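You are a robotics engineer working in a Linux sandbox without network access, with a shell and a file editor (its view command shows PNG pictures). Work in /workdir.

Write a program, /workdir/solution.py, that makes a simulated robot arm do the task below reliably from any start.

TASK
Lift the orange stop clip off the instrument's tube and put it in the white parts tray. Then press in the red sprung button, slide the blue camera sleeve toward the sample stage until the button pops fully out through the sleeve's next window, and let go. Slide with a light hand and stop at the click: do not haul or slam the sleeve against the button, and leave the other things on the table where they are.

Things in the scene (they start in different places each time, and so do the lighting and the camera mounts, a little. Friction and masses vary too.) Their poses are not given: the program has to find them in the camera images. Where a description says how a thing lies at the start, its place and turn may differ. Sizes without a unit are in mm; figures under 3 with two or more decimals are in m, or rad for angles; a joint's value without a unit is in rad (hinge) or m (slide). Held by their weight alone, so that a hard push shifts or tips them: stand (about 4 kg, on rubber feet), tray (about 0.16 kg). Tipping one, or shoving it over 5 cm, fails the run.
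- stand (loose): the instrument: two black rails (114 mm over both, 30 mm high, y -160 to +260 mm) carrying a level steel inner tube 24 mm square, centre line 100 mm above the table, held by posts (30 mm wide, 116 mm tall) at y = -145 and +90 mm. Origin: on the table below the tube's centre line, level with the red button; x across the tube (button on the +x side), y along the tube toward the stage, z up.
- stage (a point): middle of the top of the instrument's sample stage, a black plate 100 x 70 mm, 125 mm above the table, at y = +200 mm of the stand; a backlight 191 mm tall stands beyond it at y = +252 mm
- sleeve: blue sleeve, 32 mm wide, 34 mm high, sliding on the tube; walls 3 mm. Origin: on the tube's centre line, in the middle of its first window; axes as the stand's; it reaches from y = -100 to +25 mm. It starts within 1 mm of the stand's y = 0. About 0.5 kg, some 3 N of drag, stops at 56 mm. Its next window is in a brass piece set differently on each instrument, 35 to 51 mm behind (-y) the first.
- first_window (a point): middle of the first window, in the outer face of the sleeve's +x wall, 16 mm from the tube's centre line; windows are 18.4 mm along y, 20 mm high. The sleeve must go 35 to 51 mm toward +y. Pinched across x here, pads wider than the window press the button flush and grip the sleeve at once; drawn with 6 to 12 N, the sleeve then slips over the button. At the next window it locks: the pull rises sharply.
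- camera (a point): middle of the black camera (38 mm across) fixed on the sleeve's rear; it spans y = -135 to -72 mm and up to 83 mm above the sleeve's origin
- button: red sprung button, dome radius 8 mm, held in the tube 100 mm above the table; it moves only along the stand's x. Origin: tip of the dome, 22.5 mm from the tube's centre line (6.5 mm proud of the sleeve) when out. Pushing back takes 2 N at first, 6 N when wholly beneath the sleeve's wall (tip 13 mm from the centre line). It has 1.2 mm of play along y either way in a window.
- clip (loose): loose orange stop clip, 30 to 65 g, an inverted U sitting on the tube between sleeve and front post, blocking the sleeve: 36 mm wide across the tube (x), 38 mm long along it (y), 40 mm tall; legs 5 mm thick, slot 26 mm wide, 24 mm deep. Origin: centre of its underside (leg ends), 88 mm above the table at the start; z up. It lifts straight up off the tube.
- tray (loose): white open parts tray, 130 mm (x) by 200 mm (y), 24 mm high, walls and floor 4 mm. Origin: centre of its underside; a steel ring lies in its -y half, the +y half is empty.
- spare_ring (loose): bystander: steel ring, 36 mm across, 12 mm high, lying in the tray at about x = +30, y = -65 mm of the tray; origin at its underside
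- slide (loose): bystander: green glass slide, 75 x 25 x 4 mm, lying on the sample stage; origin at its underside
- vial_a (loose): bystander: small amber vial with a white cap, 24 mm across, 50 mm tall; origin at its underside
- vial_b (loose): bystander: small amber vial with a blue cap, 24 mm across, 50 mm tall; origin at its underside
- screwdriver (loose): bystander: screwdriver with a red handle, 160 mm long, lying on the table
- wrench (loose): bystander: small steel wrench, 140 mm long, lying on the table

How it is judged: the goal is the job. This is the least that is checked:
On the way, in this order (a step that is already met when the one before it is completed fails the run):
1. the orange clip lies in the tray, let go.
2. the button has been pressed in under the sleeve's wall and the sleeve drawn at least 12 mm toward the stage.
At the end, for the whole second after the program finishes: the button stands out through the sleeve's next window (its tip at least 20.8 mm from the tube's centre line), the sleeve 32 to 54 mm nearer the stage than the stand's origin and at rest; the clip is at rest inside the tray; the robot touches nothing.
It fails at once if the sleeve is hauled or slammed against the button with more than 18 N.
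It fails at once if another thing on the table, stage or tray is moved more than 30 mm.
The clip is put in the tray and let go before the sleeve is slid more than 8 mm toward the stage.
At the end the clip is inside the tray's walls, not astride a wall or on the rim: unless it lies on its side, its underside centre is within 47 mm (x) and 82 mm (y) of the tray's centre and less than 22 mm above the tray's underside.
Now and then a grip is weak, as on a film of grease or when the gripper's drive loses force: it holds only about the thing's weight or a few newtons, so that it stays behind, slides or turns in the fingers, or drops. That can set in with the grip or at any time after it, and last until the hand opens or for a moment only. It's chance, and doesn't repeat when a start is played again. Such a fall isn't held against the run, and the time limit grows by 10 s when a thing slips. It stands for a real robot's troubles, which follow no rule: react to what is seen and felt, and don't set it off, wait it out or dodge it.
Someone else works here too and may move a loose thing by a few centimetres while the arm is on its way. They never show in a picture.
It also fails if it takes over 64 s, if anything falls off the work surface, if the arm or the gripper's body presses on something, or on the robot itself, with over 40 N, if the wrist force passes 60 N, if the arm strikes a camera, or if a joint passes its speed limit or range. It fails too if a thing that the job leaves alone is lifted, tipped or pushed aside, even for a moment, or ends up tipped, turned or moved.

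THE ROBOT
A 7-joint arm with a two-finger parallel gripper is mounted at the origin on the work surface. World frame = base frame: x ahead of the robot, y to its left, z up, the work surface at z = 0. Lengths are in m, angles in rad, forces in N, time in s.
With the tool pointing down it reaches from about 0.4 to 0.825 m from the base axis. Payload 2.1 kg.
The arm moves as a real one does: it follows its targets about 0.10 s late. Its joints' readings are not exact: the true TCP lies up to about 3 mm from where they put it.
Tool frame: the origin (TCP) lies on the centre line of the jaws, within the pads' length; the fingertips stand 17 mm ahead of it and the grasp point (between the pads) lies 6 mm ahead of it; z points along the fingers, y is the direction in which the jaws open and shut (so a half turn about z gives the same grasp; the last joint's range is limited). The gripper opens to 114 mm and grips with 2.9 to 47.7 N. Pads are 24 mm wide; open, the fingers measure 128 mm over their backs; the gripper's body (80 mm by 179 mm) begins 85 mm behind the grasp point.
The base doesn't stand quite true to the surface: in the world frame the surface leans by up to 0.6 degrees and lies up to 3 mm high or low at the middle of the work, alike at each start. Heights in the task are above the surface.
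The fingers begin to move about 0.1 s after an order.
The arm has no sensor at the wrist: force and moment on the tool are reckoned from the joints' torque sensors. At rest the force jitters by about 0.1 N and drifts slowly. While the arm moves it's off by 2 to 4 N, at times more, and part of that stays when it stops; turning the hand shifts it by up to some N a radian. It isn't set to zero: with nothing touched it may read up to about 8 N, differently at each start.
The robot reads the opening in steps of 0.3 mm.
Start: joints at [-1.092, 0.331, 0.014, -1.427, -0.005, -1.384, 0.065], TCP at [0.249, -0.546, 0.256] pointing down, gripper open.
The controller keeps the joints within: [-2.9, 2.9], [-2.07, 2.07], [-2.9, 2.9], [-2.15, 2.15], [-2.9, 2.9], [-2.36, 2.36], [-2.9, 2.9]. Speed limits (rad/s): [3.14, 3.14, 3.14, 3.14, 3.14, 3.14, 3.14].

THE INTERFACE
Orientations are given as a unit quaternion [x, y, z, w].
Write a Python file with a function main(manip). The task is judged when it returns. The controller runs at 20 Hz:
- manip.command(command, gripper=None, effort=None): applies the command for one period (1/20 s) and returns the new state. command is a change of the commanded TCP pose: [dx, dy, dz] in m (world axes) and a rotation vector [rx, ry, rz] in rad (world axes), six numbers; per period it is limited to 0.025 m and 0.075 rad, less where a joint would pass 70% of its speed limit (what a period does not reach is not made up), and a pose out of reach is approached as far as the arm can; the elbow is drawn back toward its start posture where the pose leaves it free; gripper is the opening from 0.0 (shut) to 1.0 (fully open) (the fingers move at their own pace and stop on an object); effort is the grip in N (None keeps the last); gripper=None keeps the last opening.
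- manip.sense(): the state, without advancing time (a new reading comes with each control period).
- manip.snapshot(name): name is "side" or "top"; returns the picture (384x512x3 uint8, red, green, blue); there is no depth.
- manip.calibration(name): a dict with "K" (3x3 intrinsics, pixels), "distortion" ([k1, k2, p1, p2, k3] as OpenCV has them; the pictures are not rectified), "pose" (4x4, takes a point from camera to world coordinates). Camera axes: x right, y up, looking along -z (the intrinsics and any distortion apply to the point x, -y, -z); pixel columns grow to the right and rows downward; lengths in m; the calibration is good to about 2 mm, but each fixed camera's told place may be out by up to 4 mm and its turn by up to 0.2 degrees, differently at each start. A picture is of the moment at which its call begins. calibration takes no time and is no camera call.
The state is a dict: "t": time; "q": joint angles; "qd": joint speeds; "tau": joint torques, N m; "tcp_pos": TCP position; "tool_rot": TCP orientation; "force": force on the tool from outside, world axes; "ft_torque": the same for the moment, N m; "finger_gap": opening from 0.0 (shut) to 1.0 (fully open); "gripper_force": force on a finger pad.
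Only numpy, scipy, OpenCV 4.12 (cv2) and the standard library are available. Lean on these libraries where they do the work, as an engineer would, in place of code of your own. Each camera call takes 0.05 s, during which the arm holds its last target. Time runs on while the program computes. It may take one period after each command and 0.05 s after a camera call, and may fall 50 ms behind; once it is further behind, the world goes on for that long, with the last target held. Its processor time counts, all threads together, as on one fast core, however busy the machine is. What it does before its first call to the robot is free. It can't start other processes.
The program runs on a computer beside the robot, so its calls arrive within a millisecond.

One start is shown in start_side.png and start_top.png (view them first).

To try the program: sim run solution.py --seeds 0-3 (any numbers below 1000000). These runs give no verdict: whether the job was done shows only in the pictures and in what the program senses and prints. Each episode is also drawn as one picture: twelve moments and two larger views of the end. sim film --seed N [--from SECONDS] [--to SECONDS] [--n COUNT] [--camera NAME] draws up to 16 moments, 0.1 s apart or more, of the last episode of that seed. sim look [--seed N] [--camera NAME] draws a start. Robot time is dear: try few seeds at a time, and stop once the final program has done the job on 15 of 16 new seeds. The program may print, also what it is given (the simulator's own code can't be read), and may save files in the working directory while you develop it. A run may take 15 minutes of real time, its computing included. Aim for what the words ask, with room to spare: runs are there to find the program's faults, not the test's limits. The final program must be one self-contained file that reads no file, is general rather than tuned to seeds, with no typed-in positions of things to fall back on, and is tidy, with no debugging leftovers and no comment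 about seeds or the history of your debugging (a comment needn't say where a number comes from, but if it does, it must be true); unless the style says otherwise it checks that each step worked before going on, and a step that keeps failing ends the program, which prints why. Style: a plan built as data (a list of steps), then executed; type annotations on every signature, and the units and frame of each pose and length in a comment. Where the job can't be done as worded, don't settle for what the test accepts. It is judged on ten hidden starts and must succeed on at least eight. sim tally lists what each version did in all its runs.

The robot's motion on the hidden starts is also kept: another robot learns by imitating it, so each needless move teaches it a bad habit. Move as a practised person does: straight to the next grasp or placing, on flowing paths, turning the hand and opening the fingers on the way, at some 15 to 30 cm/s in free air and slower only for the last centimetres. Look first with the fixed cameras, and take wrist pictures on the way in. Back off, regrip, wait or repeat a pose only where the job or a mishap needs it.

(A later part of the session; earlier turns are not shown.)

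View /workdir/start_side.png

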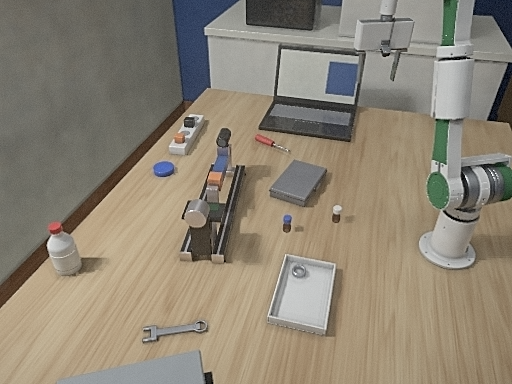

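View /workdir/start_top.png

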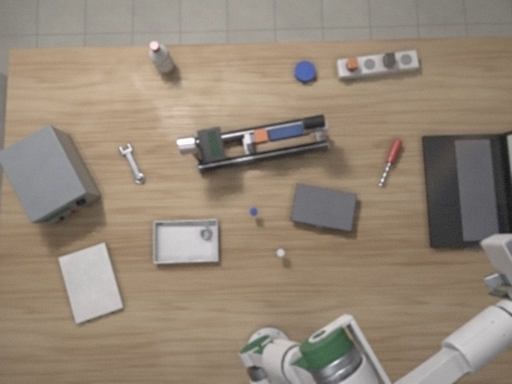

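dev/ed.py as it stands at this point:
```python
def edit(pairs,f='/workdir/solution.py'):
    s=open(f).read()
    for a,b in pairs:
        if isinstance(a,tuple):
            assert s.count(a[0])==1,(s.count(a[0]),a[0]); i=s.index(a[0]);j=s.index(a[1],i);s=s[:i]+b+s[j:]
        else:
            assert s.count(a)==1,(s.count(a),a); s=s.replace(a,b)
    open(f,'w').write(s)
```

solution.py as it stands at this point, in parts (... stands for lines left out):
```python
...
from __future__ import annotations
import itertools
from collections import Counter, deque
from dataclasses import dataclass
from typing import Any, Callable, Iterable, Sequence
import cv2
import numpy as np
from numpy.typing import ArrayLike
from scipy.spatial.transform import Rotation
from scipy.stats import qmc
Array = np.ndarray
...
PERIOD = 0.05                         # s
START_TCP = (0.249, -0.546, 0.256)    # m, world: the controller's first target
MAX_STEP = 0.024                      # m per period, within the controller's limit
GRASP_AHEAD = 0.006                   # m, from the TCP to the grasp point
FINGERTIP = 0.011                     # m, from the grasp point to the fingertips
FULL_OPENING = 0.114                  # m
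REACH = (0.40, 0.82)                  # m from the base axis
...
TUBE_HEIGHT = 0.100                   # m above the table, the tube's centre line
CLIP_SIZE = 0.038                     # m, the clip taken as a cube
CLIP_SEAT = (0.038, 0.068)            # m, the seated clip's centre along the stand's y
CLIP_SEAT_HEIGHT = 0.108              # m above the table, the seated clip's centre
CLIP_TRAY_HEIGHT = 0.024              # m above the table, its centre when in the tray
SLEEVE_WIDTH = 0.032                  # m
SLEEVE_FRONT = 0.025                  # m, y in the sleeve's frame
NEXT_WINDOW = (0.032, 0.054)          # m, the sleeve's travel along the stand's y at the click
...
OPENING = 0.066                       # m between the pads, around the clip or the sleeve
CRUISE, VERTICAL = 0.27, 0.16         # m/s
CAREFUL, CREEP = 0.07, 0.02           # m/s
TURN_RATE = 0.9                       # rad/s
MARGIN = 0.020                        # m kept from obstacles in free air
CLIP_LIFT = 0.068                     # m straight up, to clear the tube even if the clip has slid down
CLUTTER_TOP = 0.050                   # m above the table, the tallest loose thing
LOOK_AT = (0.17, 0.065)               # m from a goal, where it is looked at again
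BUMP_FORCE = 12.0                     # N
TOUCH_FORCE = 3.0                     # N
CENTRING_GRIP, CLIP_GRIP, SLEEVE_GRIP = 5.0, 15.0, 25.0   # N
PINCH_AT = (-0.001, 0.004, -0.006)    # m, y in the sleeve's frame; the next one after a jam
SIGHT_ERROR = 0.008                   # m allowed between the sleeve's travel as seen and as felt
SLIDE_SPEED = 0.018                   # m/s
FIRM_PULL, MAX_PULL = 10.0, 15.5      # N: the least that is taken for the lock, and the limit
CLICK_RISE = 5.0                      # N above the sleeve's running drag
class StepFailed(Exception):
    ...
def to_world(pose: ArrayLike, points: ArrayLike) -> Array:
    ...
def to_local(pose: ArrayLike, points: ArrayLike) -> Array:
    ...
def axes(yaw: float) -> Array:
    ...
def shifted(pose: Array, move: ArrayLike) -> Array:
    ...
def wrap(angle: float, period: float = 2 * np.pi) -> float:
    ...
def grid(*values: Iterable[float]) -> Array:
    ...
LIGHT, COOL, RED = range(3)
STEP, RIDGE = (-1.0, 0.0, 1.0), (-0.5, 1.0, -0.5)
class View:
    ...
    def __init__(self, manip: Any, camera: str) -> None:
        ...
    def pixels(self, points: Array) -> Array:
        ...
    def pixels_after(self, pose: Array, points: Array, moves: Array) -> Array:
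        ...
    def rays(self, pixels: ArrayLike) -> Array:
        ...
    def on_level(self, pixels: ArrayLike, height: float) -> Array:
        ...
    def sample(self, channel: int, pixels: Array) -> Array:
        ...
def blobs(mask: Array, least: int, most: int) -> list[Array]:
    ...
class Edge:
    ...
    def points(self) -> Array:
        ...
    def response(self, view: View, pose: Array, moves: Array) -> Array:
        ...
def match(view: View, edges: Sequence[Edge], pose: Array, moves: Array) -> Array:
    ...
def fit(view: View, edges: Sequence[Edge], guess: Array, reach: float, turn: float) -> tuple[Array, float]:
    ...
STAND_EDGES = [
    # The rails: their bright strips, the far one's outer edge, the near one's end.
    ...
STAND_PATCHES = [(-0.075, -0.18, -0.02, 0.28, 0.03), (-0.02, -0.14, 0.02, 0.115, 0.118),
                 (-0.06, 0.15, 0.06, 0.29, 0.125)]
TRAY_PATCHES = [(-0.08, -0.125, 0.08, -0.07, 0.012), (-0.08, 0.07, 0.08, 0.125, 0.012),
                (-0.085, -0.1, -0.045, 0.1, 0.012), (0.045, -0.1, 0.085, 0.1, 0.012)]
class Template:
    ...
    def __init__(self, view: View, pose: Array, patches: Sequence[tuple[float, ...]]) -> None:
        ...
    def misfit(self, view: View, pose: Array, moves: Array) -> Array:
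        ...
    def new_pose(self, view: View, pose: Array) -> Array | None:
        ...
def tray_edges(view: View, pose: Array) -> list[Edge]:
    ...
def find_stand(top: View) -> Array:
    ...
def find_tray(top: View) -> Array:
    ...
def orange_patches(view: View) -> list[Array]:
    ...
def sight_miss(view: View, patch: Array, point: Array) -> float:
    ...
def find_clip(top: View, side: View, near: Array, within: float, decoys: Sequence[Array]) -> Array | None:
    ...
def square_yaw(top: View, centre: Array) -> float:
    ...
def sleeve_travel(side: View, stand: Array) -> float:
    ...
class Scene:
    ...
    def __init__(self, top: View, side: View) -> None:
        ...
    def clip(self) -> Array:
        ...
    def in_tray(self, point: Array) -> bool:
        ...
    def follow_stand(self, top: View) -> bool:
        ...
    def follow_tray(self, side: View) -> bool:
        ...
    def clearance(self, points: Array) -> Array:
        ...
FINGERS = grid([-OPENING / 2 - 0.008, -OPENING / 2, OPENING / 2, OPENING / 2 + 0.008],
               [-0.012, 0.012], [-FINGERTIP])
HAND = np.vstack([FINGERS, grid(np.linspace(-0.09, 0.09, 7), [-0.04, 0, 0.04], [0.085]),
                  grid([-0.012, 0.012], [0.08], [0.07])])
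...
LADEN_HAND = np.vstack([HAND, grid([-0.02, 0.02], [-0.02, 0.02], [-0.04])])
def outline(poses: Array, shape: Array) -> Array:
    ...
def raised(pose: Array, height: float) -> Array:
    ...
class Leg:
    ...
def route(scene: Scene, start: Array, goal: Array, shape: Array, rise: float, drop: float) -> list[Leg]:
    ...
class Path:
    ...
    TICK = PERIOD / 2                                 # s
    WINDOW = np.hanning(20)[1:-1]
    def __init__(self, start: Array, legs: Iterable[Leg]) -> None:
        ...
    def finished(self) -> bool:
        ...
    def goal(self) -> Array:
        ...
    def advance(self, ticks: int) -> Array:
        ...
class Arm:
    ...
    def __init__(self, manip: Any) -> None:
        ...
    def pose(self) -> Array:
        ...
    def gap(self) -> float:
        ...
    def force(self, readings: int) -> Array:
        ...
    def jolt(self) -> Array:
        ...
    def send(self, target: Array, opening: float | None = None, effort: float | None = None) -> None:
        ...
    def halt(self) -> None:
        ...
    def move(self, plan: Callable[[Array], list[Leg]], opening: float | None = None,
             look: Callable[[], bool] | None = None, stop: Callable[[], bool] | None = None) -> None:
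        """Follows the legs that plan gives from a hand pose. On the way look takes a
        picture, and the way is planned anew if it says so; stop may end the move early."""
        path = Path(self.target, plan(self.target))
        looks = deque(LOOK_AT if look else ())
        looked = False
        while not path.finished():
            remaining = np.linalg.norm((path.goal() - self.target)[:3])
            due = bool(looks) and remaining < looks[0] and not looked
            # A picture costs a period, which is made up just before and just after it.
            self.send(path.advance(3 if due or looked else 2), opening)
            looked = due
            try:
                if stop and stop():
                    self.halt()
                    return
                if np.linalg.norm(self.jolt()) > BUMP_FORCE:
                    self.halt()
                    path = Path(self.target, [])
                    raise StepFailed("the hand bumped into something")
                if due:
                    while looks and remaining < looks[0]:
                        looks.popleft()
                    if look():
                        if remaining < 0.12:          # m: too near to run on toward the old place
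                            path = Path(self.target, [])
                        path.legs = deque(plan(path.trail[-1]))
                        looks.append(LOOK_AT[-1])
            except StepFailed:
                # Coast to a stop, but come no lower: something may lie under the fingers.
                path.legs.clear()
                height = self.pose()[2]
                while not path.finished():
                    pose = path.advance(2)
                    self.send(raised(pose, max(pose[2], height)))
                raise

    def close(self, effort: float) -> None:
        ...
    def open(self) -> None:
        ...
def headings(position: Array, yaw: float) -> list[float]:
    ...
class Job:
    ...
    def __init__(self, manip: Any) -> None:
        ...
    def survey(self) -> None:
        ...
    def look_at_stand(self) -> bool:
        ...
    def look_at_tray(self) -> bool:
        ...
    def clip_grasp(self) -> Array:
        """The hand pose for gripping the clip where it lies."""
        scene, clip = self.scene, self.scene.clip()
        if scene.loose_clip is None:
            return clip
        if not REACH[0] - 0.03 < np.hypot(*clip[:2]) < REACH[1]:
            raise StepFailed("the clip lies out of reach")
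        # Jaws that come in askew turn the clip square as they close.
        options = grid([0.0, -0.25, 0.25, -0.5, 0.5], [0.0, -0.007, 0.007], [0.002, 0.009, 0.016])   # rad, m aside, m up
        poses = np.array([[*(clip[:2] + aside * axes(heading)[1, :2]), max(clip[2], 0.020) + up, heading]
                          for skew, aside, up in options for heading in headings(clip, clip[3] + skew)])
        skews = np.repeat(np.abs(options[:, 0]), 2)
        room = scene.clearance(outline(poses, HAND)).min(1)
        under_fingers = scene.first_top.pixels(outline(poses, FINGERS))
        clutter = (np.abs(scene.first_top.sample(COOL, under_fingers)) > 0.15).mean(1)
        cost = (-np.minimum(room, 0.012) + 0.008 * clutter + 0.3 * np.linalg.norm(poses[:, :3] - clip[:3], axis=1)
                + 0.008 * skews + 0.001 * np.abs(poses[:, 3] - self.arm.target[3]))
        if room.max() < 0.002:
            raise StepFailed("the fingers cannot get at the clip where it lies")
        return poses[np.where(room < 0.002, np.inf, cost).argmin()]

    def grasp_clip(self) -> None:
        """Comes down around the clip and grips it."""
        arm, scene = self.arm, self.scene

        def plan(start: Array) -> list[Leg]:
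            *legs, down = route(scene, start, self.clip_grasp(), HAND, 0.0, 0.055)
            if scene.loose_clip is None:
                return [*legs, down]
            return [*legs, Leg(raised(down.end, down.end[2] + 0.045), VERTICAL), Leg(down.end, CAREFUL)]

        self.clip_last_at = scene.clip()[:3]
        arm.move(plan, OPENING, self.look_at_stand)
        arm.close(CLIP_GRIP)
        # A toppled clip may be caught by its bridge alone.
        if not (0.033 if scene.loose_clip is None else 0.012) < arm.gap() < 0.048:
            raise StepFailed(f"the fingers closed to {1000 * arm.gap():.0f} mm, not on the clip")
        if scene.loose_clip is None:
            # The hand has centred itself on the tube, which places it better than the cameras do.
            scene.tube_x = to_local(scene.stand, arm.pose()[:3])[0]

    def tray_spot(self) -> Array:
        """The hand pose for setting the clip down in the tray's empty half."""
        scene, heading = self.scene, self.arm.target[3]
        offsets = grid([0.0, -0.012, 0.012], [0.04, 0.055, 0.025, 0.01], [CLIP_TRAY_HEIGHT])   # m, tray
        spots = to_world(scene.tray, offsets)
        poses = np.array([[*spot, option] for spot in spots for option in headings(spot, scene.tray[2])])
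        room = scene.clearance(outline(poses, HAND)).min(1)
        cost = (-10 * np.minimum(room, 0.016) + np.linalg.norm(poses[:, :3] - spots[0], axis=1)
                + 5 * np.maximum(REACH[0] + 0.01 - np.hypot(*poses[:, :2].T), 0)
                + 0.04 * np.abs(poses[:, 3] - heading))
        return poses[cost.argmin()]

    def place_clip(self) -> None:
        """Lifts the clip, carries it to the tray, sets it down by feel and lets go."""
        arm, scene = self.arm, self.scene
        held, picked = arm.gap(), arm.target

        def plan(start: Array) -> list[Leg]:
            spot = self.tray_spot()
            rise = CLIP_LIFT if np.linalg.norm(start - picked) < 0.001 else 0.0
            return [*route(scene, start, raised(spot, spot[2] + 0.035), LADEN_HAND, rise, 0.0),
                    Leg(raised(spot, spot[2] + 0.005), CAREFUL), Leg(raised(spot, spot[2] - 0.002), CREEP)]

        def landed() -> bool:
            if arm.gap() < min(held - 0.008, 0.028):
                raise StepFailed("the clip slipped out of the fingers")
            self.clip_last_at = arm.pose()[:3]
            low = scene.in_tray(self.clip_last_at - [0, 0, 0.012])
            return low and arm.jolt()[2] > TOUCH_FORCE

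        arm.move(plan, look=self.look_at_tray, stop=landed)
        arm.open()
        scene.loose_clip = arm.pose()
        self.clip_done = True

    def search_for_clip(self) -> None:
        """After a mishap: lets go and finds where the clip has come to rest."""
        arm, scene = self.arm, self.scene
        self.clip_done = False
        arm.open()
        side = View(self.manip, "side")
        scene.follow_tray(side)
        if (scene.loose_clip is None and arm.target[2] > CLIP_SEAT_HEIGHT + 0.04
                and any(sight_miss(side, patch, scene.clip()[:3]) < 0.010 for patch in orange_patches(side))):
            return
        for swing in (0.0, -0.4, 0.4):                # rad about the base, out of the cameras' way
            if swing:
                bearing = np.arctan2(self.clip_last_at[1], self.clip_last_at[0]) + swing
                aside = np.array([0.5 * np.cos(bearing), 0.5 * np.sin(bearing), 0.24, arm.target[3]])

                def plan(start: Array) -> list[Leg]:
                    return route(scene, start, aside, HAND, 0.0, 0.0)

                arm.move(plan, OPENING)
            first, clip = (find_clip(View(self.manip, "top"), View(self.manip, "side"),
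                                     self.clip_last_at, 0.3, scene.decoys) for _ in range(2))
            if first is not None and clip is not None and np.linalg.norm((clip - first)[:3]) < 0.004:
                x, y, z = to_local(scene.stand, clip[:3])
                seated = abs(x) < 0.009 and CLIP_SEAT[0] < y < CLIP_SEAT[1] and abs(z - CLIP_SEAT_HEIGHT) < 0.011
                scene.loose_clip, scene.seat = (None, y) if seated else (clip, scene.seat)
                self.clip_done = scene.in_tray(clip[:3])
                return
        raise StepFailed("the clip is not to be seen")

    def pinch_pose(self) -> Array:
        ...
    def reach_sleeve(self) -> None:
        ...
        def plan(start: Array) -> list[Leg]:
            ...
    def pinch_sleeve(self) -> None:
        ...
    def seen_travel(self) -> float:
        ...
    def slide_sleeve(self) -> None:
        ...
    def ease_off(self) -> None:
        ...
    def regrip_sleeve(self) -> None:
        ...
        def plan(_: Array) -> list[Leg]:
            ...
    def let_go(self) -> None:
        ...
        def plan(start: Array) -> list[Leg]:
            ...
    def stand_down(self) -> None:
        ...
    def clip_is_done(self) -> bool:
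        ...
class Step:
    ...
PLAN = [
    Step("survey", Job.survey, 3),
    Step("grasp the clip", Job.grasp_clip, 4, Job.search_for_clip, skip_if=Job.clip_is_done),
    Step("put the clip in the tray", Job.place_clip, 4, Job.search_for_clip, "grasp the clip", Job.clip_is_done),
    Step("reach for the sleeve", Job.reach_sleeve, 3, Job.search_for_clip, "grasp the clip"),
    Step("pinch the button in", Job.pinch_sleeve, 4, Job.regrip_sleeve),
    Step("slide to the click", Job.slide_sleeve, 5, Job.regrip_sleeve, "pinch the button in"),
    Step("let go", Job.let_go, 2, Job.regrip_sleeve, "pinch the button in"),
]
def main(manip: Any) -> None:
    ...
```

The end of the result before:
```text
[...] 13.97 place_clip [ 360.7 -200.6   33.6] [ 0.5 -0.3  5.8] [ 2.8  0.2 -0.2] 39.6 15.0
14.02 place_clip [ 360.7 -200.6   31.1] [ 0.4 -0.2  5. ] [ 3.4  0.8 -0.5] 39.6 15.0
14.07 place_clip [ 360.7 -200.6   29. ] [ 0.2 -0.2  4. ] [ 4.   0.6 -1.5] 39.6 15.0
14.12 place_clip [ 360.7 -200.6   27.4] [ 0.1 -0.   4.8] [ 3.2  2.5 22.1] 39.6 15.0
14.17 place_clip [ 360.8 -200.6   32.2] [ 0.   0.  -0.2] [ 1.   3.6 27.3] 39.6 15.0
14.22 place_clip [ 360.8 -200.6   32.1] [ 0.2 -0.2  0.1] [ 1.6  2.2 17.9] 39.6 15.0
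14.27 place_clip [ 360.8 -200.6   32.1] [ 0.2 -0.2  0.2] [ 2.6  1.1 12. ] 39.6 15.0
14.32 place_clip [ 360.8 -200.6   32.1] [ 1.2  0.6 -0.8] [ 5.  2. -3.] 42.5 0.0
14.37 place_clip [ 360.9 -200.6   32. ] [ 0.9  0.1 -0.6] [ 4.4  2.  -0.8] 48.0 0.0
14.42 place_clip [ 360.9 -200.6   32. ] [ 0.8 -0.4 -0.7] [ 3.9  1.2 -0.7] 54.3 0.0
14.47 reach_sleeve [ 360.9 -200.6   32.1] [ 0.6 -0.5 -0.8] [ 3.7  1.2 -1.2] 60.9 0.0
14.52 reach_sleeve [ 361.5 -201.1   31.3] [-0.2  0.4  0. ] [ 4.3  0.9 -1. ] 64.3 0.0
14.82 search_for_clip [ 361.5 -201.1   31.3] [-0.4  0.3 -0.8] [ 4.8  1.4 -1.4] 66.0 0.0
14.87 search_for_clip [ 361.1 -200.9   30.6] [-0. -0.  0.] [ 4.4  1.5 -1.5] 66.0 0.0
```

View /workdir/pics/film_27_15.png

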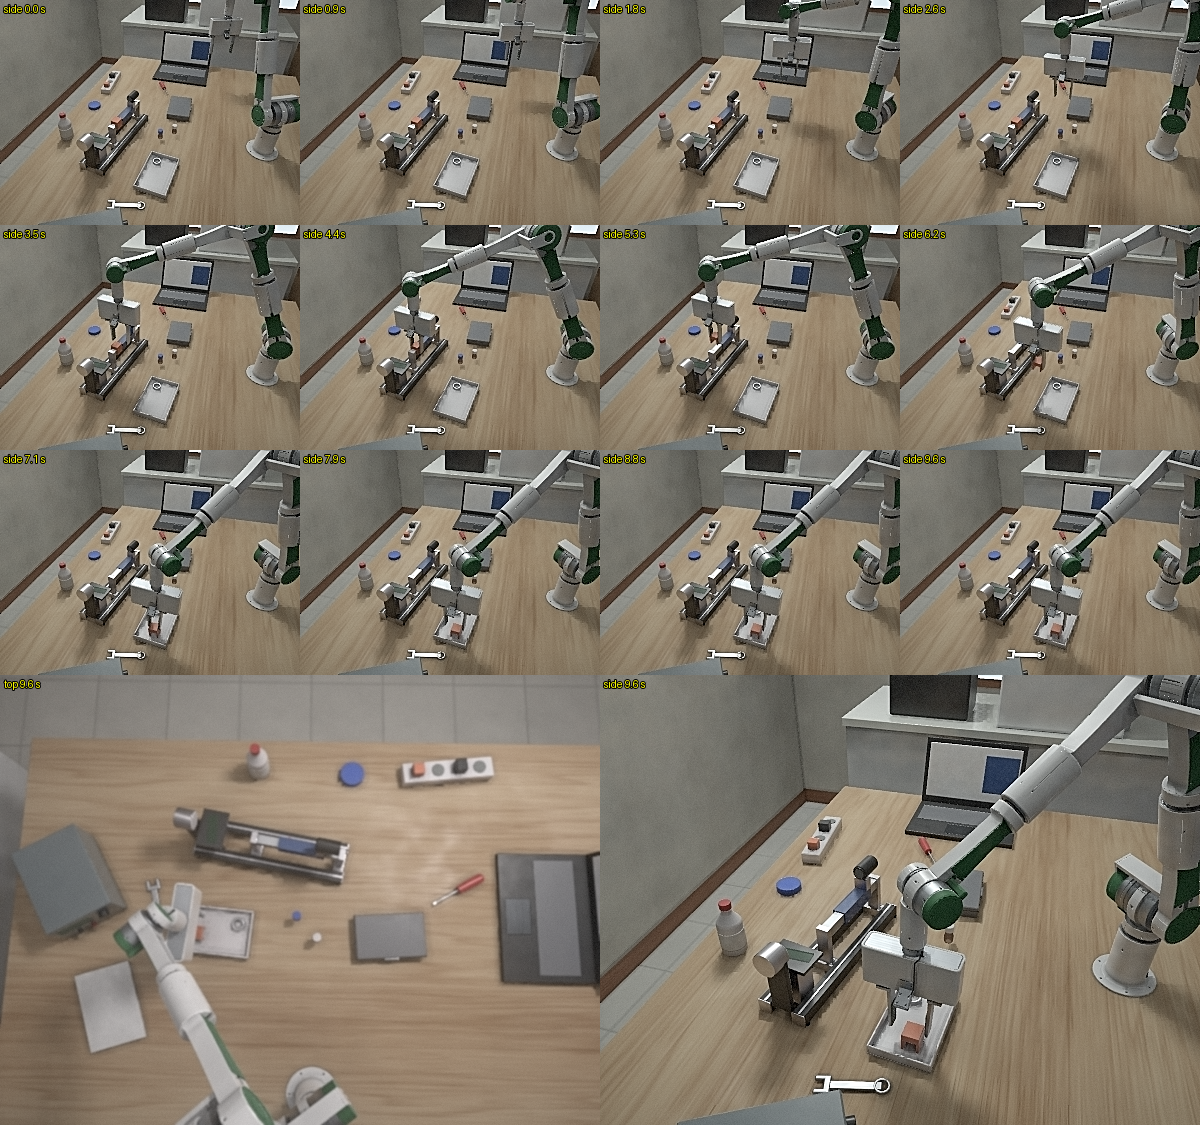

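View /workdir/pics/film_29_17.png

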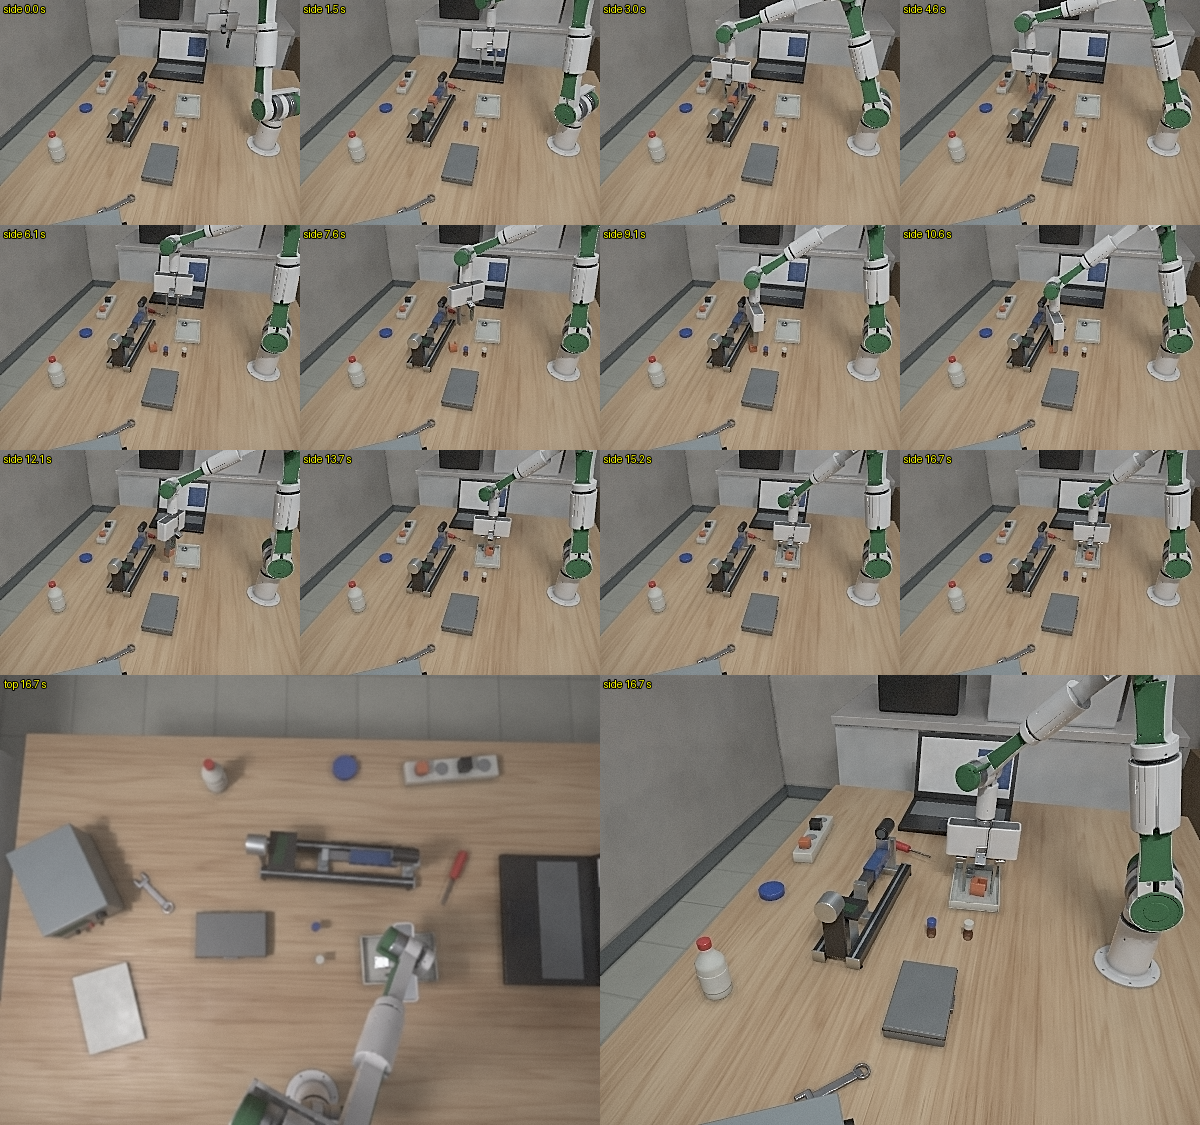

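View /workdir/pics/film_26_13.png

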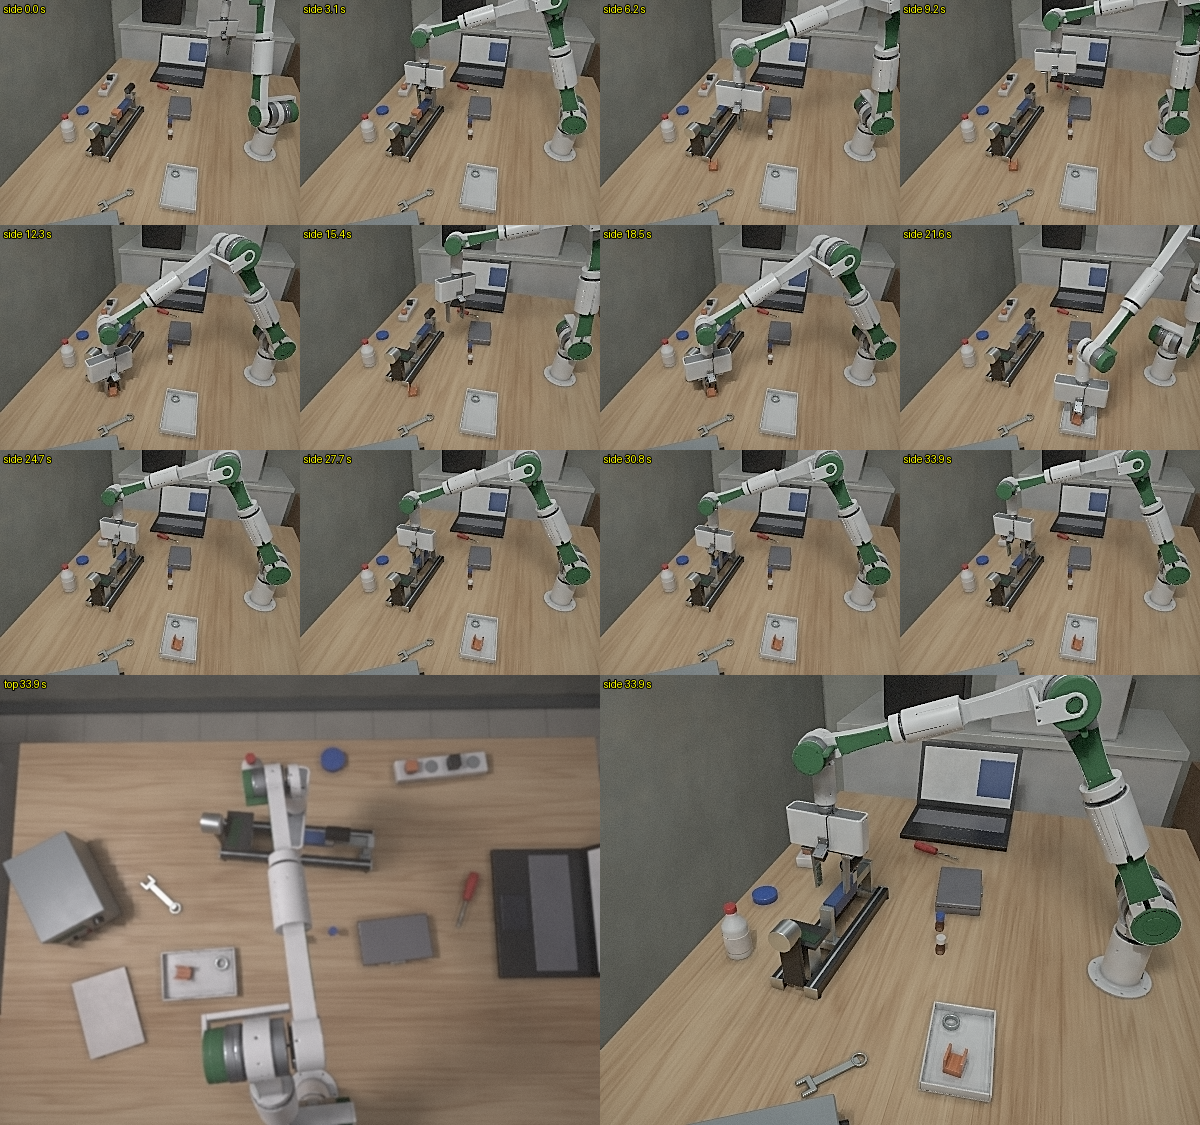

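```bash
cd /workdir; cat > dev/e7.py <<'E'
from ed import edit
edit([
("        looked = False\n","        looked = False\n        self.forces.extend([self.forces[-1]] * len(self.forces))   # an earlier contact is no baseline\n"),
('''        # A toppled clip may be caught by its bridge alone.
        if not (0.033 if scene.loose_clip is None else 0.012) < arm.gap() < 0.048:
''','''        # A fallen clip may be caught by its bridge alone, or askew.
        least, most = (0.033, 0.042) if scene.loose_clip is None else (0.012, 0.056)   # m
        if not least < arm.gap() < most:
'''),
("max(clip[2], 0.020) + up","clip[2] + up"),
("                x, y, z = to_local(scene.stand, clip[:3])\n","""                if clip[2] < 0.033:                   # m: it lies on the table or the tray's floor
                    clip[2] = CLIP_SIZE / 2 + 0.001
                x, y, z = to_local(scene.stand, clip[:3])
"""),
('''        offsets = grid([0.0, -0.012, 0.012], [0.04, 0.055, 0.025, 0.01], [CLIP_TRAY_HEIGHT])   # m, tray
''','''        offsets = grid([0.0, -0.012, 0.012], [0.04, 0.055, 0.025, 0.01], [height])   # m, tray
'''),
('''    def tray_spot(self) -> Array:
        """The hand pose for setting the clip down in the tray's empty half."""''','''    def tray_spot(self, height: float) -> Array:
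        """The hand pose, at a height (m above the table), for setting the clip down in the tray's empty half."""'''),
("        held, picked = arm.gap(), arm.target\n","        held, picked = arm.gap(), arm.target\n        landing = CLIP_TRAY_HEIGHT + picked[2] - scene.clip()[2]   # m above the table, the grasp point\n"),
("spot = self.tray_spot()","spot = self.tray_spot(landing)"),
("raised(spot, spot[2] + 0.035)","raised(spot, landing + 0.035)"),
("spot[2] + 0.005","landing + 0.005"),("spot[2] - 0.002","landing - 0.002"),
('''            low = scene.in_tray(self.clip_last_at - [0, 0, 0.012])
            return low and arm.jolt()[2] > TOUCH_FORCE
''','''            # A clip that has slid down in the fingers lands early, but then more firmly.
            above = self.clip_last_at[2] - landing
            return above < 0.035 and arm.jolt()[2] > TOUCH_FORCE * (1 if above < 0.008 else 2)
'''),
])
E
cd dev; python3 e7.py; cd ..; mv dev/log_* dev/old; rm dev/f1?.txt; . dev/mk.sh;  mk 15 ".1,-.095,3,.003,.033"; mk 17 ".02,0,3,1,0"; cat dev/f1?.txt; awk 'length>120{print FILENAME": "FNR}' solution.py; sed -n '/- the arm/,$p' solution.py
```

```text
seed 15: ran (19.95 s, 0.1 s of it while the program computed)
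  peaks (forces smoothed over 0.04 s; joint_speed as a share of its limit): {'wrist_N': 19.83, 'joint_speed': 0.26}
  printed:
    INJECT drop [-0.259  0.197  0.094]
    INJECT slip [0.003 0.003 0.099]
    slide to the click: the fingers slid along the sleeve
    pinch the button in: the fingers closed to 29.6 mm, not flush on the sleeve
    pinch the button in: the fingers closed to 29.9 mm, not flush on the sleeve
    pinch the button in: the fingers closed to 29.9 mm, not flush on the sleeve
    pinch the button in: the fingers closed to 29.9 mm, not flush on the sleeve
    giving up on 'pinch the button in': it has failed 4 times
    /workdir/dev/log_0.65_0.08_0.28.pkl tube_x 2.1
seed 15 drawn, picture: /workdir/pics/film_30_15.png
1 run
seed 17: ran (24.14 s, 0.09 s of it while the program computed)
  peaks (forces smoothed over 0.04 s; joint_speed as a share of its limit): {'wrist_N': 11.84, 'joint_speed': 0.31}
  printed:
    INJECT drop [-0.025  0.039  0.192]
    put the clip in the tray: the clip slipped out of the fingers
    click after 52.6 mm (seen: 48 mm) at 11.0 N, running drag 5.2 N
    done: the clip is in the tray and the sleeve is locked at its next window
    /workdir/dev/log_0.62_-0.11_-0.23.pkl tube_x 1.2
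seed 17 drawn, picture: /workdir/pics/film_31_17.png
1 run
solution.py: 672
# ---------------------------------------------------------------- the arm

# The hand's lowest points (m, hand frame): open fingers, the gripper's body, and the bracket on it.
FINGERS = grid([-OPENING / 2 - 0.008, -OPENING / 2, OPENING / 2, OPENING / 2 + 0.008],
               [-0.012, 0.012], [-FINGERTIP])
HAND = np.vstack([FINGERS, grid(np.linspace(-0.09, 0.09, 7), [-0.04, 0, 0.04], [0.085]),
                  grid([-0.012, 0.012], [0.08], [0.07])])
# The same with the clip's underside, allowing for its slipping down in the fingers.
LADEN_HAND = np.vstack([HAND, grid([-0.02, 0.02], [-0.02, 0.02], [-0.04])])


def outline(poses: Array, shape: Array) -> Array:
    """A shape's points (m, hand frame) in the world frame, for each of the hand poses."""
    return poses[:, None, :3] + shape @ Rotation.from_euler("z", -poses[:, 3:]).as_matrix()


def raised(pose: Array, height: float) -> Array:
    """The hand pose at another height (m above the table)."""
    return np.array([pose[0], pose[1], height, pose[3]])


@dataclass(frozen=True)
class Leg:
    """A straight piece of a route."""
    end: Array        # hand pose
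    speed: float      # m/s


def route(scene: Scene, start: Array, goal: Array, shape: Array, rise: float, drop: float) -> list[Leg]:
    """The quickest clear way up, across and down between two hand poses, going up by at least
    rise (m) and coming down by at least drop (m). It may bend round the camera or the stage."""
    lowest = CLUTTER_TOP + MARGIN - shape[:, 2].min()
    bends = to_world(scene.stand, [[-0.09, 0.0, 0.0], [-0.11, 0.15, 0.0]])[:, :2]
    extra = (0.0, 0.025, 0.055, 0.10)                 # m
    ways = []
    for a, b in itertools.product(extra, extra):
        up, over = raised(start, max(start[2] + rise, lowest) + a), raised(goal, max(goal[2] + drop, lowest) + b)
        ways.append(np.array([up, over]))
        for bend in bends:
            before, after = np.linalg.norm(bend - up[:2]), np.linalg.norm(over[:2] - bend)
            ways.append(np.array([up, np.append(bend, (up[2:] * after + over[2:] * before) / (before + after)), over]))
    times = [np.linalg.norm(np.diff(way[:, :3], axis=0), axis=1).sum() / CRUISE
             + (way[0, 2] + way[-1, 2]) / VERTICAL for way in ways]
    for index in np.argsort(times):
        way = ways[index]
        poses = np.vstack([np.linspace(a, b, 2 + int(np.linalg.norm((b - a)[:3]) / 0.02 + abs(b[3] - a[3]) / 0.2))
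                           for a, b in zip(way, way[1:])])
        if scene.clearance(outline(poses, shape)).min() >= MARGIN:
            return [Leg(way[0], VERTICAL), *(Leg(end, CRUISE) for end in way[1:]), Leg(goal, VERTICAL)]
    raise StepFailed("there is no clear way for the hand")


class Path:
    """A point runs along the legs; the hand follows a moving average of it, which rounds
    the corners and eases the starts and stops."""
    TICK = PERIOD / 2                                 # s
    WINDOW = np.hanning(20)[1:-1]

    def __init__(self, start: Array, legs: Iterable[Leg]) -> None:
        self.legs = deque(legs)
        self.trail = deque([start] * len(self.WINDOW), len(self.WINDOW))   # hand poses

    def finished(self) -> bool:
        """Whether the hand's target has come to rest at the end."""
        return not self.legs and np.array_equal(self.trail[0], self.trail[-1])

    def goal(self) -> Array:
        """The hand pose at the end."""
        return self.legs[-1].end if self.legs else self.trail[-1]

    def advance(self, ticks: int) -> Array:
        """The hand pose some ticks further on."""
        for _ in range(ticks):
            lead, time_left = self.trail[-1], self.TICK
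            while self.legs and time_left > 0:
                way = self.legs[0].end - lead
                duration = max(np.linalg.norm(way[:3]) / self.legs[0].speed, abs(way[3]) / TURN_RATE)
                lead = self.legs.popleft().end if duration <= time_left else lead + way * time_left / duration
                time_left -= duration
            self.trail.append(lead)
        return np.average(self.trail, 0, self.WINDOW)


class Arm:
    """The arm and gripper, commanded in hand poses."""

    def __init__(self, manip: Any) -> None:
        self.manip = manip
        self.state = manip.sense()
        self.target = np.append(np.subtract(START_TCP, [0, 0, GRASP_AHEAD]), self.pose()[3])   # hand pose
        self.forces = deque([np.asarray(self.state["force"])] * 10, 10)                        # N, world

    def pose(self) -> Array:
        """The measured hand pose."""
        jaws = Rotation.from_quat(self.state["tool_rot"]).apply([0, -1, 0])
        return np.append(np.subtract(self.state["tcp_pos"], [0, 0, GRASP_AHEAD]), np.arctan2(jaws[1], jaws[0]))

    def gap(self) -> float:
        """The distance between the pads (m)."""
        return self.state["finger_gap"] * FULL_OPENING

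    def force(self, readings: int) -> Array:
        """The mean of the latest force readings (N, world)."""
        return np.mean(list(self.forces)[-readings:], 0)

    def jolt(self) -> Array:
        """The force (N, world) over what it was a moment ago, which cancels the reading's bias."""
        return self.forces[-1] - np.median(list(self.forces)[:-3], 0)

    def send(self, target: Array, opening: float | None = None, effort: float | None = None) -> None:
        """One period toward a hand pose, with the fingers' opening (m) and grip (N)."""
        change = target - self.target
        change *= MAX_STEP / max(np.linalg.norm(change[:3]), MAX_STEP)
        self.state = self.manip.command([*change[:3], 0.0, 0.0, change[3]],
                                        None if opening is None else opening / FULL_OPENING, effort)
        self.target = self.target + change
        self.forces.append(np.asarray(self.state["force"]))

    def halt(self) -> None:
        """Stops where the hand is, rather than at the target that it lags behind."""
        self.send(np.append(self.pose()[:3], self.target[3]))

    def move(self, plan: Callable[[Array], list[Leg]], opening: float | None = None,
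             look: Callable[[], bool] | None = None, stop: Callable[[], bool] | None = None) -> None:
        """Follows the legs that plan gives from a hand pose. On the way look takes a
        picture, and the way is planned anew if it says so; stop may end the move early."""
        path = Path(self.target, plan(self.target))
        looks = deque(LOOK_AT if look else ())
        looked = False
        self.forces.extend([self.forces[-1]] * len(self.forces))   # an earlier contact is no baseline
        while not path.finished():
            remaining = np.linalg.norm((path.goal() - self.target)[:3])
            due = bool(looks) and remaining < looks[0] and not looked
            # A picture costs a period, which is made up just before and just after it.
            self.send(path.advance(3 if due or looked else 2), opening)
            looked = due
            try:
                if stop and stop():
                    self.halt()
                    return
                if np.linalg.norm(self.jolt()) > BUMP_FORCE:
                    self.halt()
                    path = Path(self.target, [])
                    raise StepFailed("the hand bumped into something")
                if due:
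                    while looks and remaining < looks[0]:
                        looks.popleft()
                    if look():
                        if remaining < 0.12:          # m: too near to run on toward the old place
                            path = Path(self.target, [])
                        path.legs = deque(plan(path.trail[-1]))
                        looks.append(LOOK_AT[-1])
            except StepFailed:
                # Coast to a stop, but come no lower: something may lie under the fingers.
                path.legs.clear()
                height = self.pose()[2]
                while not path.finished():
                    pose = path.advance(2)
                    self.send(raised(pose, max(pose[2], height)))
                raise

    def close(self, effort: float) -> None:
        """Closes the fingers lightly, giving way along the jaws so that the hand centres
        itself on the thing instead of shoving it, then grips with effort (N)."""
        jaws = np.append(axes(self.target[3])[0], 0)
        gaps = [self.gap()]
        for period in range(30):
            give = 0.7 * ((self.pose() - self.target) @ jaws) if period > 3 else 0.0
            slowed = len(gaps) > 5 and gaps[-2] - gaps[-1] < 0.001
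            self.send(self.target + give * jaws, 0.0, effort if slowed else CENTRING_GRIP)
            gaps.append(self.gap())
            if period > 5 and np.ptp(gaps[-4:]) < 0.0005:
                return

    def open(self) -> None:
        """Opens the fingers until they stand clear of what they held, keeping the hand where it is."""
        here = np.append(self.pose()[:3], self.target[3])
        for _ in range(20):
            if self.gap() > OPENING - 0.012:
                return
            self.send(self.target + 0.4 * (here - self.target), OPENING)
        raise StepFailed("the fingers do not open")


# ---------------------------------------------------------------- the job

def headings(position: Array, yaw: float) -> list[float]:
    """The two headings (rad, world) square to yaw that the last joint can take at a world position (m)."""
    middle = np.arctan2(position[1], position[0]) + np.radians(30)
    return [middle + wrap(yaw + turn - middle, np.pi) for turn in (0, np.pi / 2)]


class Job:
    """The steps of the job; each raises StepFailed if its check does not pass."""

    def __init__(self, manip: Any) -> None:
        self.manip = manip
        self.arm = Arm(manip)
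        self.scene: Scene
        self.clip_done = False
        self.clip_last_at = np.zeros(3)               # m, world
        self.jams = 0
        self.travel_zero = 0.0                        # m, the travel that is seen before any slide
        self.rest_force = np.zeros(3)                 # N, world: the reading with nothing touched

    def survey(self) -> None:
        """Finds the instrument, the clip and the tray."""
        self.scene = Scene(View(self.manip, "top"), View(self.manip, "side"))

    def look_at_stand(self) -> bool:
        """Whether a new picture shows that the stand has moved."""
        return self.scene.follow_stand(View(self.manip, "top"))

    def look_at_tray(self) -> bool:
        """Whether a new picture, from the camera that sees under the hand, shows that the tray has moved."""
        return self.scene.follow_tray(View(self.manip, "side"))

    def clip_grasp(self) -> Array:
        """The hand pose for gripping the clip where it lies."""
        scene, clip = self.scene, self.scene.clip()
        if scene.loose_clip is None:
            return clip
        if not REACH[0] - 0.03 < np.hypot(*clip[:2]) < REACH[1]:
            raise StepFailed("the clip lies out of reach")
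        # Jaws that come in askew turn the clip square as they close.
        options = grid([0.0, -0.25, 0.25, -0.5, 0.5], [0.0, -0.007, 0.007], [0.002, 0.009, 0.016])   # rad, m aside, m up
        poses = np.array([[*(clip[:2] + aside * axes(heading)[1, :2]), clip[2] + up, heading]
                          for skew, aside, up in options for heading in headings(clip, clip[3] + skew)])
        skews = np.repeat(np.abs(options[:, 0]), 2)
        room = scene.clearance(outline(poses, HAND)).min(1)
        under_fingers = scene.first_top.pixels(outline(poses, FINGERS))
        clutter = (np.abs(scene.first_top.sample(COOL, under_fingers)) > 0.15).mean(1)
        cost = (-np.minimum(room, 0.012) + 0.008 * clutter + 0.3 * np.linalg.norm(poses[:, :3] - clip[:3], axis=1)
                + 0.008 * skews + 0.001 * np.abs(poses[:, 3] - self.arm.target[3]))
        if room.max() < 0.002:
            raise StepFailed("the fingers cannot get at the clip where it lies")
        return poses[np.where(room < 0.002, np.inf, cost).argmin()]

    def grasp_clip(self) -> None:
        """Comes down around the clip and grips it."""
        arm, scene = self.arm, self.scene

        def plan(start: Array) -> list[Leg]:
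            *legs, down = route(scene, start, self.clip_grasp(), HAND, 0.0, 0.055)
            if scene.loose_clip is None:
                return [*legs, down]
            return [*legs, Leg(raised(down.end, down.end[2] + 0.045), VERTICAL), Leg(down.end, CAREFUL)]

        self.clip_last_at = scene.clip()[:3]
        arm.move(plan, OPENING, self.look_at_stand)
        arm.close(CLIP_GRIP)
        # A fallen clip may be caught by its bridge alone, or askew.
        least, most = (0.033, 0.042) if scene.loose_clip is None else (0.012, 0.056)   # m
        if not least < arm.gap() < most:
            raise StepFailed(f"the fingers closed to {1000 * arm.gap():.0f} mm, not on the clip")
        if scene.loose_clip is None:
            # The hand has centred itself on the tube, which places it better than the cameras do.
            scene.tube_x = to_local(scene.stand, arm.pose()[:3])[0]

    def tray_spot(self, height: float) -> Array:
        """The hand pose, at a height (m above the table), for setting the clip down in the tray's empty half."""
        scene, heading = self.scene, self.arm.target[3]
        offsets = grid([0.0, -0.012, 0.012], [0.04, 0.055, 0.025, 0.01], [height])   # m, tray
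        spots = to_world(scene.tray, offsets)
        poses = np.array([[*spot, option] for spot in spots for option in headings(spot, scene.tray[2])])
        room = scene.clearance(outline(poses, HAND)).min(1)
        cost = (-10 * np.minimum(room, 0.016) + np.linalg.norm(poses[:, :3] - spots[0], axis=1)
                + 5 * np.maximum(REACH[0] + 0.01 - np.hypot(*poses[:, :2].T), 0)
                + 0.04 * np.abs(poses[:, 3] - heading))
        return poses[cost.argmin()]

    def place_clip(self) -> None:
        """Lifts the clip, carries it to the tray, sets it down by feel and lets go."""
        arm, scene = self.arm, self.scene
        held, picked = arm.gap(), arm.target
        landing = CLIP_TRAY_HEIGHT + picked[2] - scene.clip()[2]   # m above the table, the grasp point

        def plan(start: Array) -> list[Leg]:
            spot = self.tray_spot(landing)
            rise = CLIP_LIFT if np.linalg.norm(start - picked) < 0.001 else 0.0
            return [*route(scene, start, raised(spot, landing + 0.035), LADEN_HAND, rise, 0.0),
                    Leg(raised(spot, landing + 0.005), CAREFUL), Leg(raised(spot, landing - 0.002), CREEP)]

        def landed() -> bool:
            if arm.gap() < min(held - 0.008, 0.028):
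                raise StepFailed("the clip slipped out of the fingers")
            self.clip_last_at = arm.pose()[:3]
            # A clip that has slid down in the fingers lands early, but then more firmly.
            above = self.clip_last_at[2] - landing
            return above < 0.035 and arm.jolt()[2] > TOUCH_FORCE * (1 if above < 0.008 else 2)

        arm.move(plan, look=self.look_at_tray, stop=landed)
        arm.open()
        scene.loose_clip = arm.pose()
        self.clip_done = True

    def search_for_clip(self) -> None:
        """After a mishap: lets go and finds where the clip has come to rest."""
        arm, scene = self.arm, self.scene
        self.clip_done = False
        arm.open()
        side = View(self.manip, "side")
        scene.follow_tray(side)
        if (scene.loose_clip is None and arm.target[2] > CLIP_SEAT_HEIGHT + 0.04
                and any(sight_miss(side, patch, scene.clip()[:3]) < 0.010 for patch in orange_patches(side))):
            return
        for swing in (0.0, -0.4, 0.4):                # rad about the base, out of the cameras' way
            if swing:
                bearing = np.arctan2(self.clip_last_at[1], self.clip_last_at[0]) + swing
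                aside = np.array([0.5 * np.cos(bearing), 0.5 * np.sin(bearing), 0.24, arm.target[3]])

                def plan(start: Array) -> list[Leg]:
                    return route(scene, start, aside, HAND, 0.0, 0.0)

                arm.move(plan, OPENING)
            first, clip = (find_clip(View(self.manip, "top"), View(self.manip, "side"),
                                     self.clip_last_at, 0.3, scene.decoys) for _ in range(2))
            if first is not None and clip is not None and np.linalg.norm((clip - first)[:3]) < 0.004:
                if clip[2] < 0.033:                   # m: it lies on the table or the tray's floor
                    clip[2] = CLIP_SIZE / 2 + 0.001
                x, y, z = to_local(scene.stand, clip[:3])
                seated = abs(x) < 0.009 and CLIP_SEAT[0] < y < CLIP_SEAT[1] and abs(z - CLIP_SEAT_HEIGHT) < 0.011
                scene.loose_clip, scene.seat = (None, y) if seated else (clip, scene.seat)
                self.clip_done = scene.in_tray(clip[:3])
                return
        raise StepFailed("the clip is not to be seen")

    def pinch_pose(self) -> Array:
        """The hand pose astride the sleeve's first window."""
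        scene = self.scene
        along = scene.travel + PINCH_AT[self.jams % len(PINCH_AT)]
        return np.append(to_world(scene.stand, [scene.tube_x, along, TUBE_HEIGHT]), scene.stand[2])

    def reach_sleeve(self) -> None:
        """Goes astride the sleeve, and sees that the clip lies in the tray before touching it."""
        scene = self.scene

        def plan(start: Array) -> list[Leg]:
            return route(scene, start, self.pinch_pose(), HAND, 0.0, 0.052)

        self.arm.move(plan, OPENING, self.look_at_stand)
        side = View(self.manip, "side")
        scene.follow_tray(side)
        spots = [side.on_level(patch.mean(0), CLIP_TRAY_HEIGHT + 0.004)[0] for patch in orange_patches(side)]
        if not any(np.all(np.abs(to_local(scene.tray, spot))[:2] < [0.048, 0.088]) for spot in spots):
            raise StepFailed("the clip is not to be seen in the tray")
        self.travel_zero = sleeve_travel(side, scene.stand)

    def pinch_sleeve(self) -> None:
        """Pinches the sleeve across its first window, which presses the button flush."""
        arm = self.arm
        arm.send(arm.target)
        self.rest_force = arm.force(2)
        arm.close(SLEEVE_GRIP)
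        if abs(arm.gap() - SLEEVE_WIDTH) > 0.0015:
            raise StepFailed(f"the fingers closed to {1000 * arm.gap():.1f} mm, not flush on the sleeve")

    def seen_travel(self) -> float:
        """The sleeve's travel (m along the stand's y) in a new picture."""
        return sleeve_travel(View(self.manip, "side"), self.scene.stand) - self.travel_zero

    def slide_sleeve(self) -> None:
        """Draws the sleeve toward the stage until it stalls and the pull rises: the click.

        The arm is a soft spring sideways, so the target runs ahead of the hand; it is held
        back when the sleeve darts forward on clearing the button."""
        arm, scene = self.arm, self.scene
        across, along, up = axes(scene.stand[2])
        origin = arm.pose()[:3] @ along - scene.travel
        travels = [scene.travel] * 6                  # m, the sleeve as the hand feels it
        drags = []                                    # N, the pull while running free
        next_look = scene.travel + 0.012              # m
        for _ in range(round(10 / PERIOD)):
            load = arm.force(2) - self.rest_force
            pull, travel = -load @ along, travels[-1]
            speed = (travel - travels[-3]) / (2 * PERIOD)
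            if travel > 0.014 and speed > 0.4 * SLIDE_SPEED:
                drags.append(pull)
            stalled = travel - travels[-5] < 0.001
            drag = np.median(drags[-12:]) if len(drags) > 3 else 6.0
            locked = travel > NEXT_WINDOW[0] - 0.004 and stalled and pull > max(FIRM_PULL, drag + CLICK_RISE)
            if locked or pull > MAX_PULL:
                break
            if travel > next_look:
                next_look += 0.011
                if travel - self.seen_travel() > SIGHT_ERROR:
                    raise StepFailed("the fingers slid along the sleeve")
            fastest = np.interp(pull, (8.0, 12.0), (2 * SLIDE_SPEED, 0.7 * SLIDE_SPEED))
            rate = np.clip(SLIDE_SPEED + 0.7 * (SLIDE_SPEED - speed), -SLIDE_SPEED, fastest)
            # Giving way to side loads (m per N beyond the reading's error) keeps them off the tube.
            give = sum(gain * (load @ axis - np.clip(load @ axis, -2, 2)) * axis
                       for gain, axis in ((0.00012, across), (0.00004, up)))
            arm.send(arm.target + np.append(rate * PERIOD * along + give, 0))
            travels.append(arm.pose()[:3] @ along - origin)
        else:
            raise StepFailed("no click was felt")
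        self.ease_off()
        scene.travel = self.seen_travel()
        # The fingers may have slid ahead of the sleeve, but the sleeve cannot be ahead of them.
        farthest = NEXT_WINDOW[1] + (SIGHT_ERROR if travels[0] else 0.001)
        if not NEXT_WINDOW[0] - 0.004 < min(scene.travel, travels[-1]) < farthest:
            self.jams += 1
            raise StepFailed(f"the sleeve stopped at {1000 * scene.travel:.0f} mm, not at its next window")
        print(f"click after {1000 * travels[-1]:.1f} mm (seen: {1000 * scene.travel:.0f} mm) "
              f"at {pull:.1f} N, running drag {drag:.1f} N")

    def ease_off(self) -> None:
        """Takes the pull off the sleeve, so that the hand does not spring forward on opening."""
        arm = self.arm
        along = np.append(axes(self.scene.stand[2])[1], 0)
        for _ in range(20):
            strain = (arm.target - arm.pose()) * [1, 1, 1, 0]
            lead = strain @ along
            if lead < -0.007 or (lead < 0.001 and (self.rest_force - arm.force(1)) @ along[:3] < 1.0):
                return
            arm.send(arm.target - 0.0035 * along - 0.25 * (strain - lead * along))

    def regrip_sleeve(self) -> None:
        """After a mishap: lets go and brings the open fingers back to the first window."""
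        self.ease_off()
        self.arm.open()
        seen = self.seen_travel()
        self.scene.travel = seen if seen > 0.005 else 0.0

        def plan(_: Array) -> list[Leg]:
            return [Leg(self.pinch_pose(), CAREFUL)]

        self.arm.move(plan, OPENING)

    def let_go(self) -> None:
        """Opens, lifts the hand clear, and sees that the sleeve stays at its next window."""
        def plan(start: Array) -> list[Leg]:
            return [Leg(raised(start, TUBE_HEIGHT + 0.06), VERTICAL)]

        self.arm.open()
        self.arm.move(plan, OPENING)
        seen = self.seen_travel()
        if abs(seen - self.scene.travel) > SIGHT_ERROR:
            raise StepFailed(f"the sleeve stands at {1000 * seen:.0f} mm, not at its next window")

    def stand_down(self) -> None:
        """Leaves the arm at rest with its fingers open."""
        for _ in range(10):
            self.arm.send(self.arm.target, OPENING)

    def clip_is_done(self) -> bool:
        """Whether the clip lies in the tray already."""
        return self.clip_done


@dataclass(frozen=True)
class Step:
    """One step of the plan, and what is done if it fails."""
    name: str
    action: Callable[[Job], None]
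    tries: int
    recover: Callable[[Job], None] | None = None      # run after a failure
    resume: str | None = None                         # the step to go on from; by default this one
    skip_if: Callable[[Job], bool] | None = None


PLAN = [
    Step("survey", Job.survey, 3),
    Step("grasp the clip", Job.grasp_clip, 4, Job.search_for_clip, skip_if=Job.clip_is_done),
    Step("put the clip in the tray", Job.place_clip, 4, Job.search_for_clip, "grasp the clip", Job.clip_is_done),
    Step("reach for the sleeve", Job.reach_sleeve, 3, Job.search_for_clip, "grasp the clip"),
    Step("pinch the button in", Job.pinch_sleeve, 4, Job.regrip_sleeve),
    Step("slide to the click", Job.slide_sleeve, 5, Job.regrip_sleeve, "pinch the button in"),
    Step("let go", Job.let_go, 2, Job.regrip_sleeve, "pinch the button in"),
]


def main(manip: Any) -> None:
    """Carries out the plan; a step that keeps failing ends the program."""
    job, failures = Job(manip), Counter()
    names = [step.name for step in PLAN]
    index = 0
    while index < len(PLAN):
        step = PLAN[index]
        try:
            if not (step.skip_if and step.skip_if(job)):
                step.action(job)
            index += 1
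        except StepFailed as failure:
            failures[step.name] += 1
            print(f"{step.name}: {failure}")
            try:
                if failures[step.name] >= step.tries:
                    raise StepFailed(f"it has failed {step.tries} times")
                if step.recover:
                    step.recover(job)
            except StepFailed as reason:
                print(f"giving up on '{step.name}': {reason}")
                job.stand_down()
                return
            index = names.index(step.resume or step.name)
    print("done: the clip is in the tray and the sleeve is locked at its next window")
```

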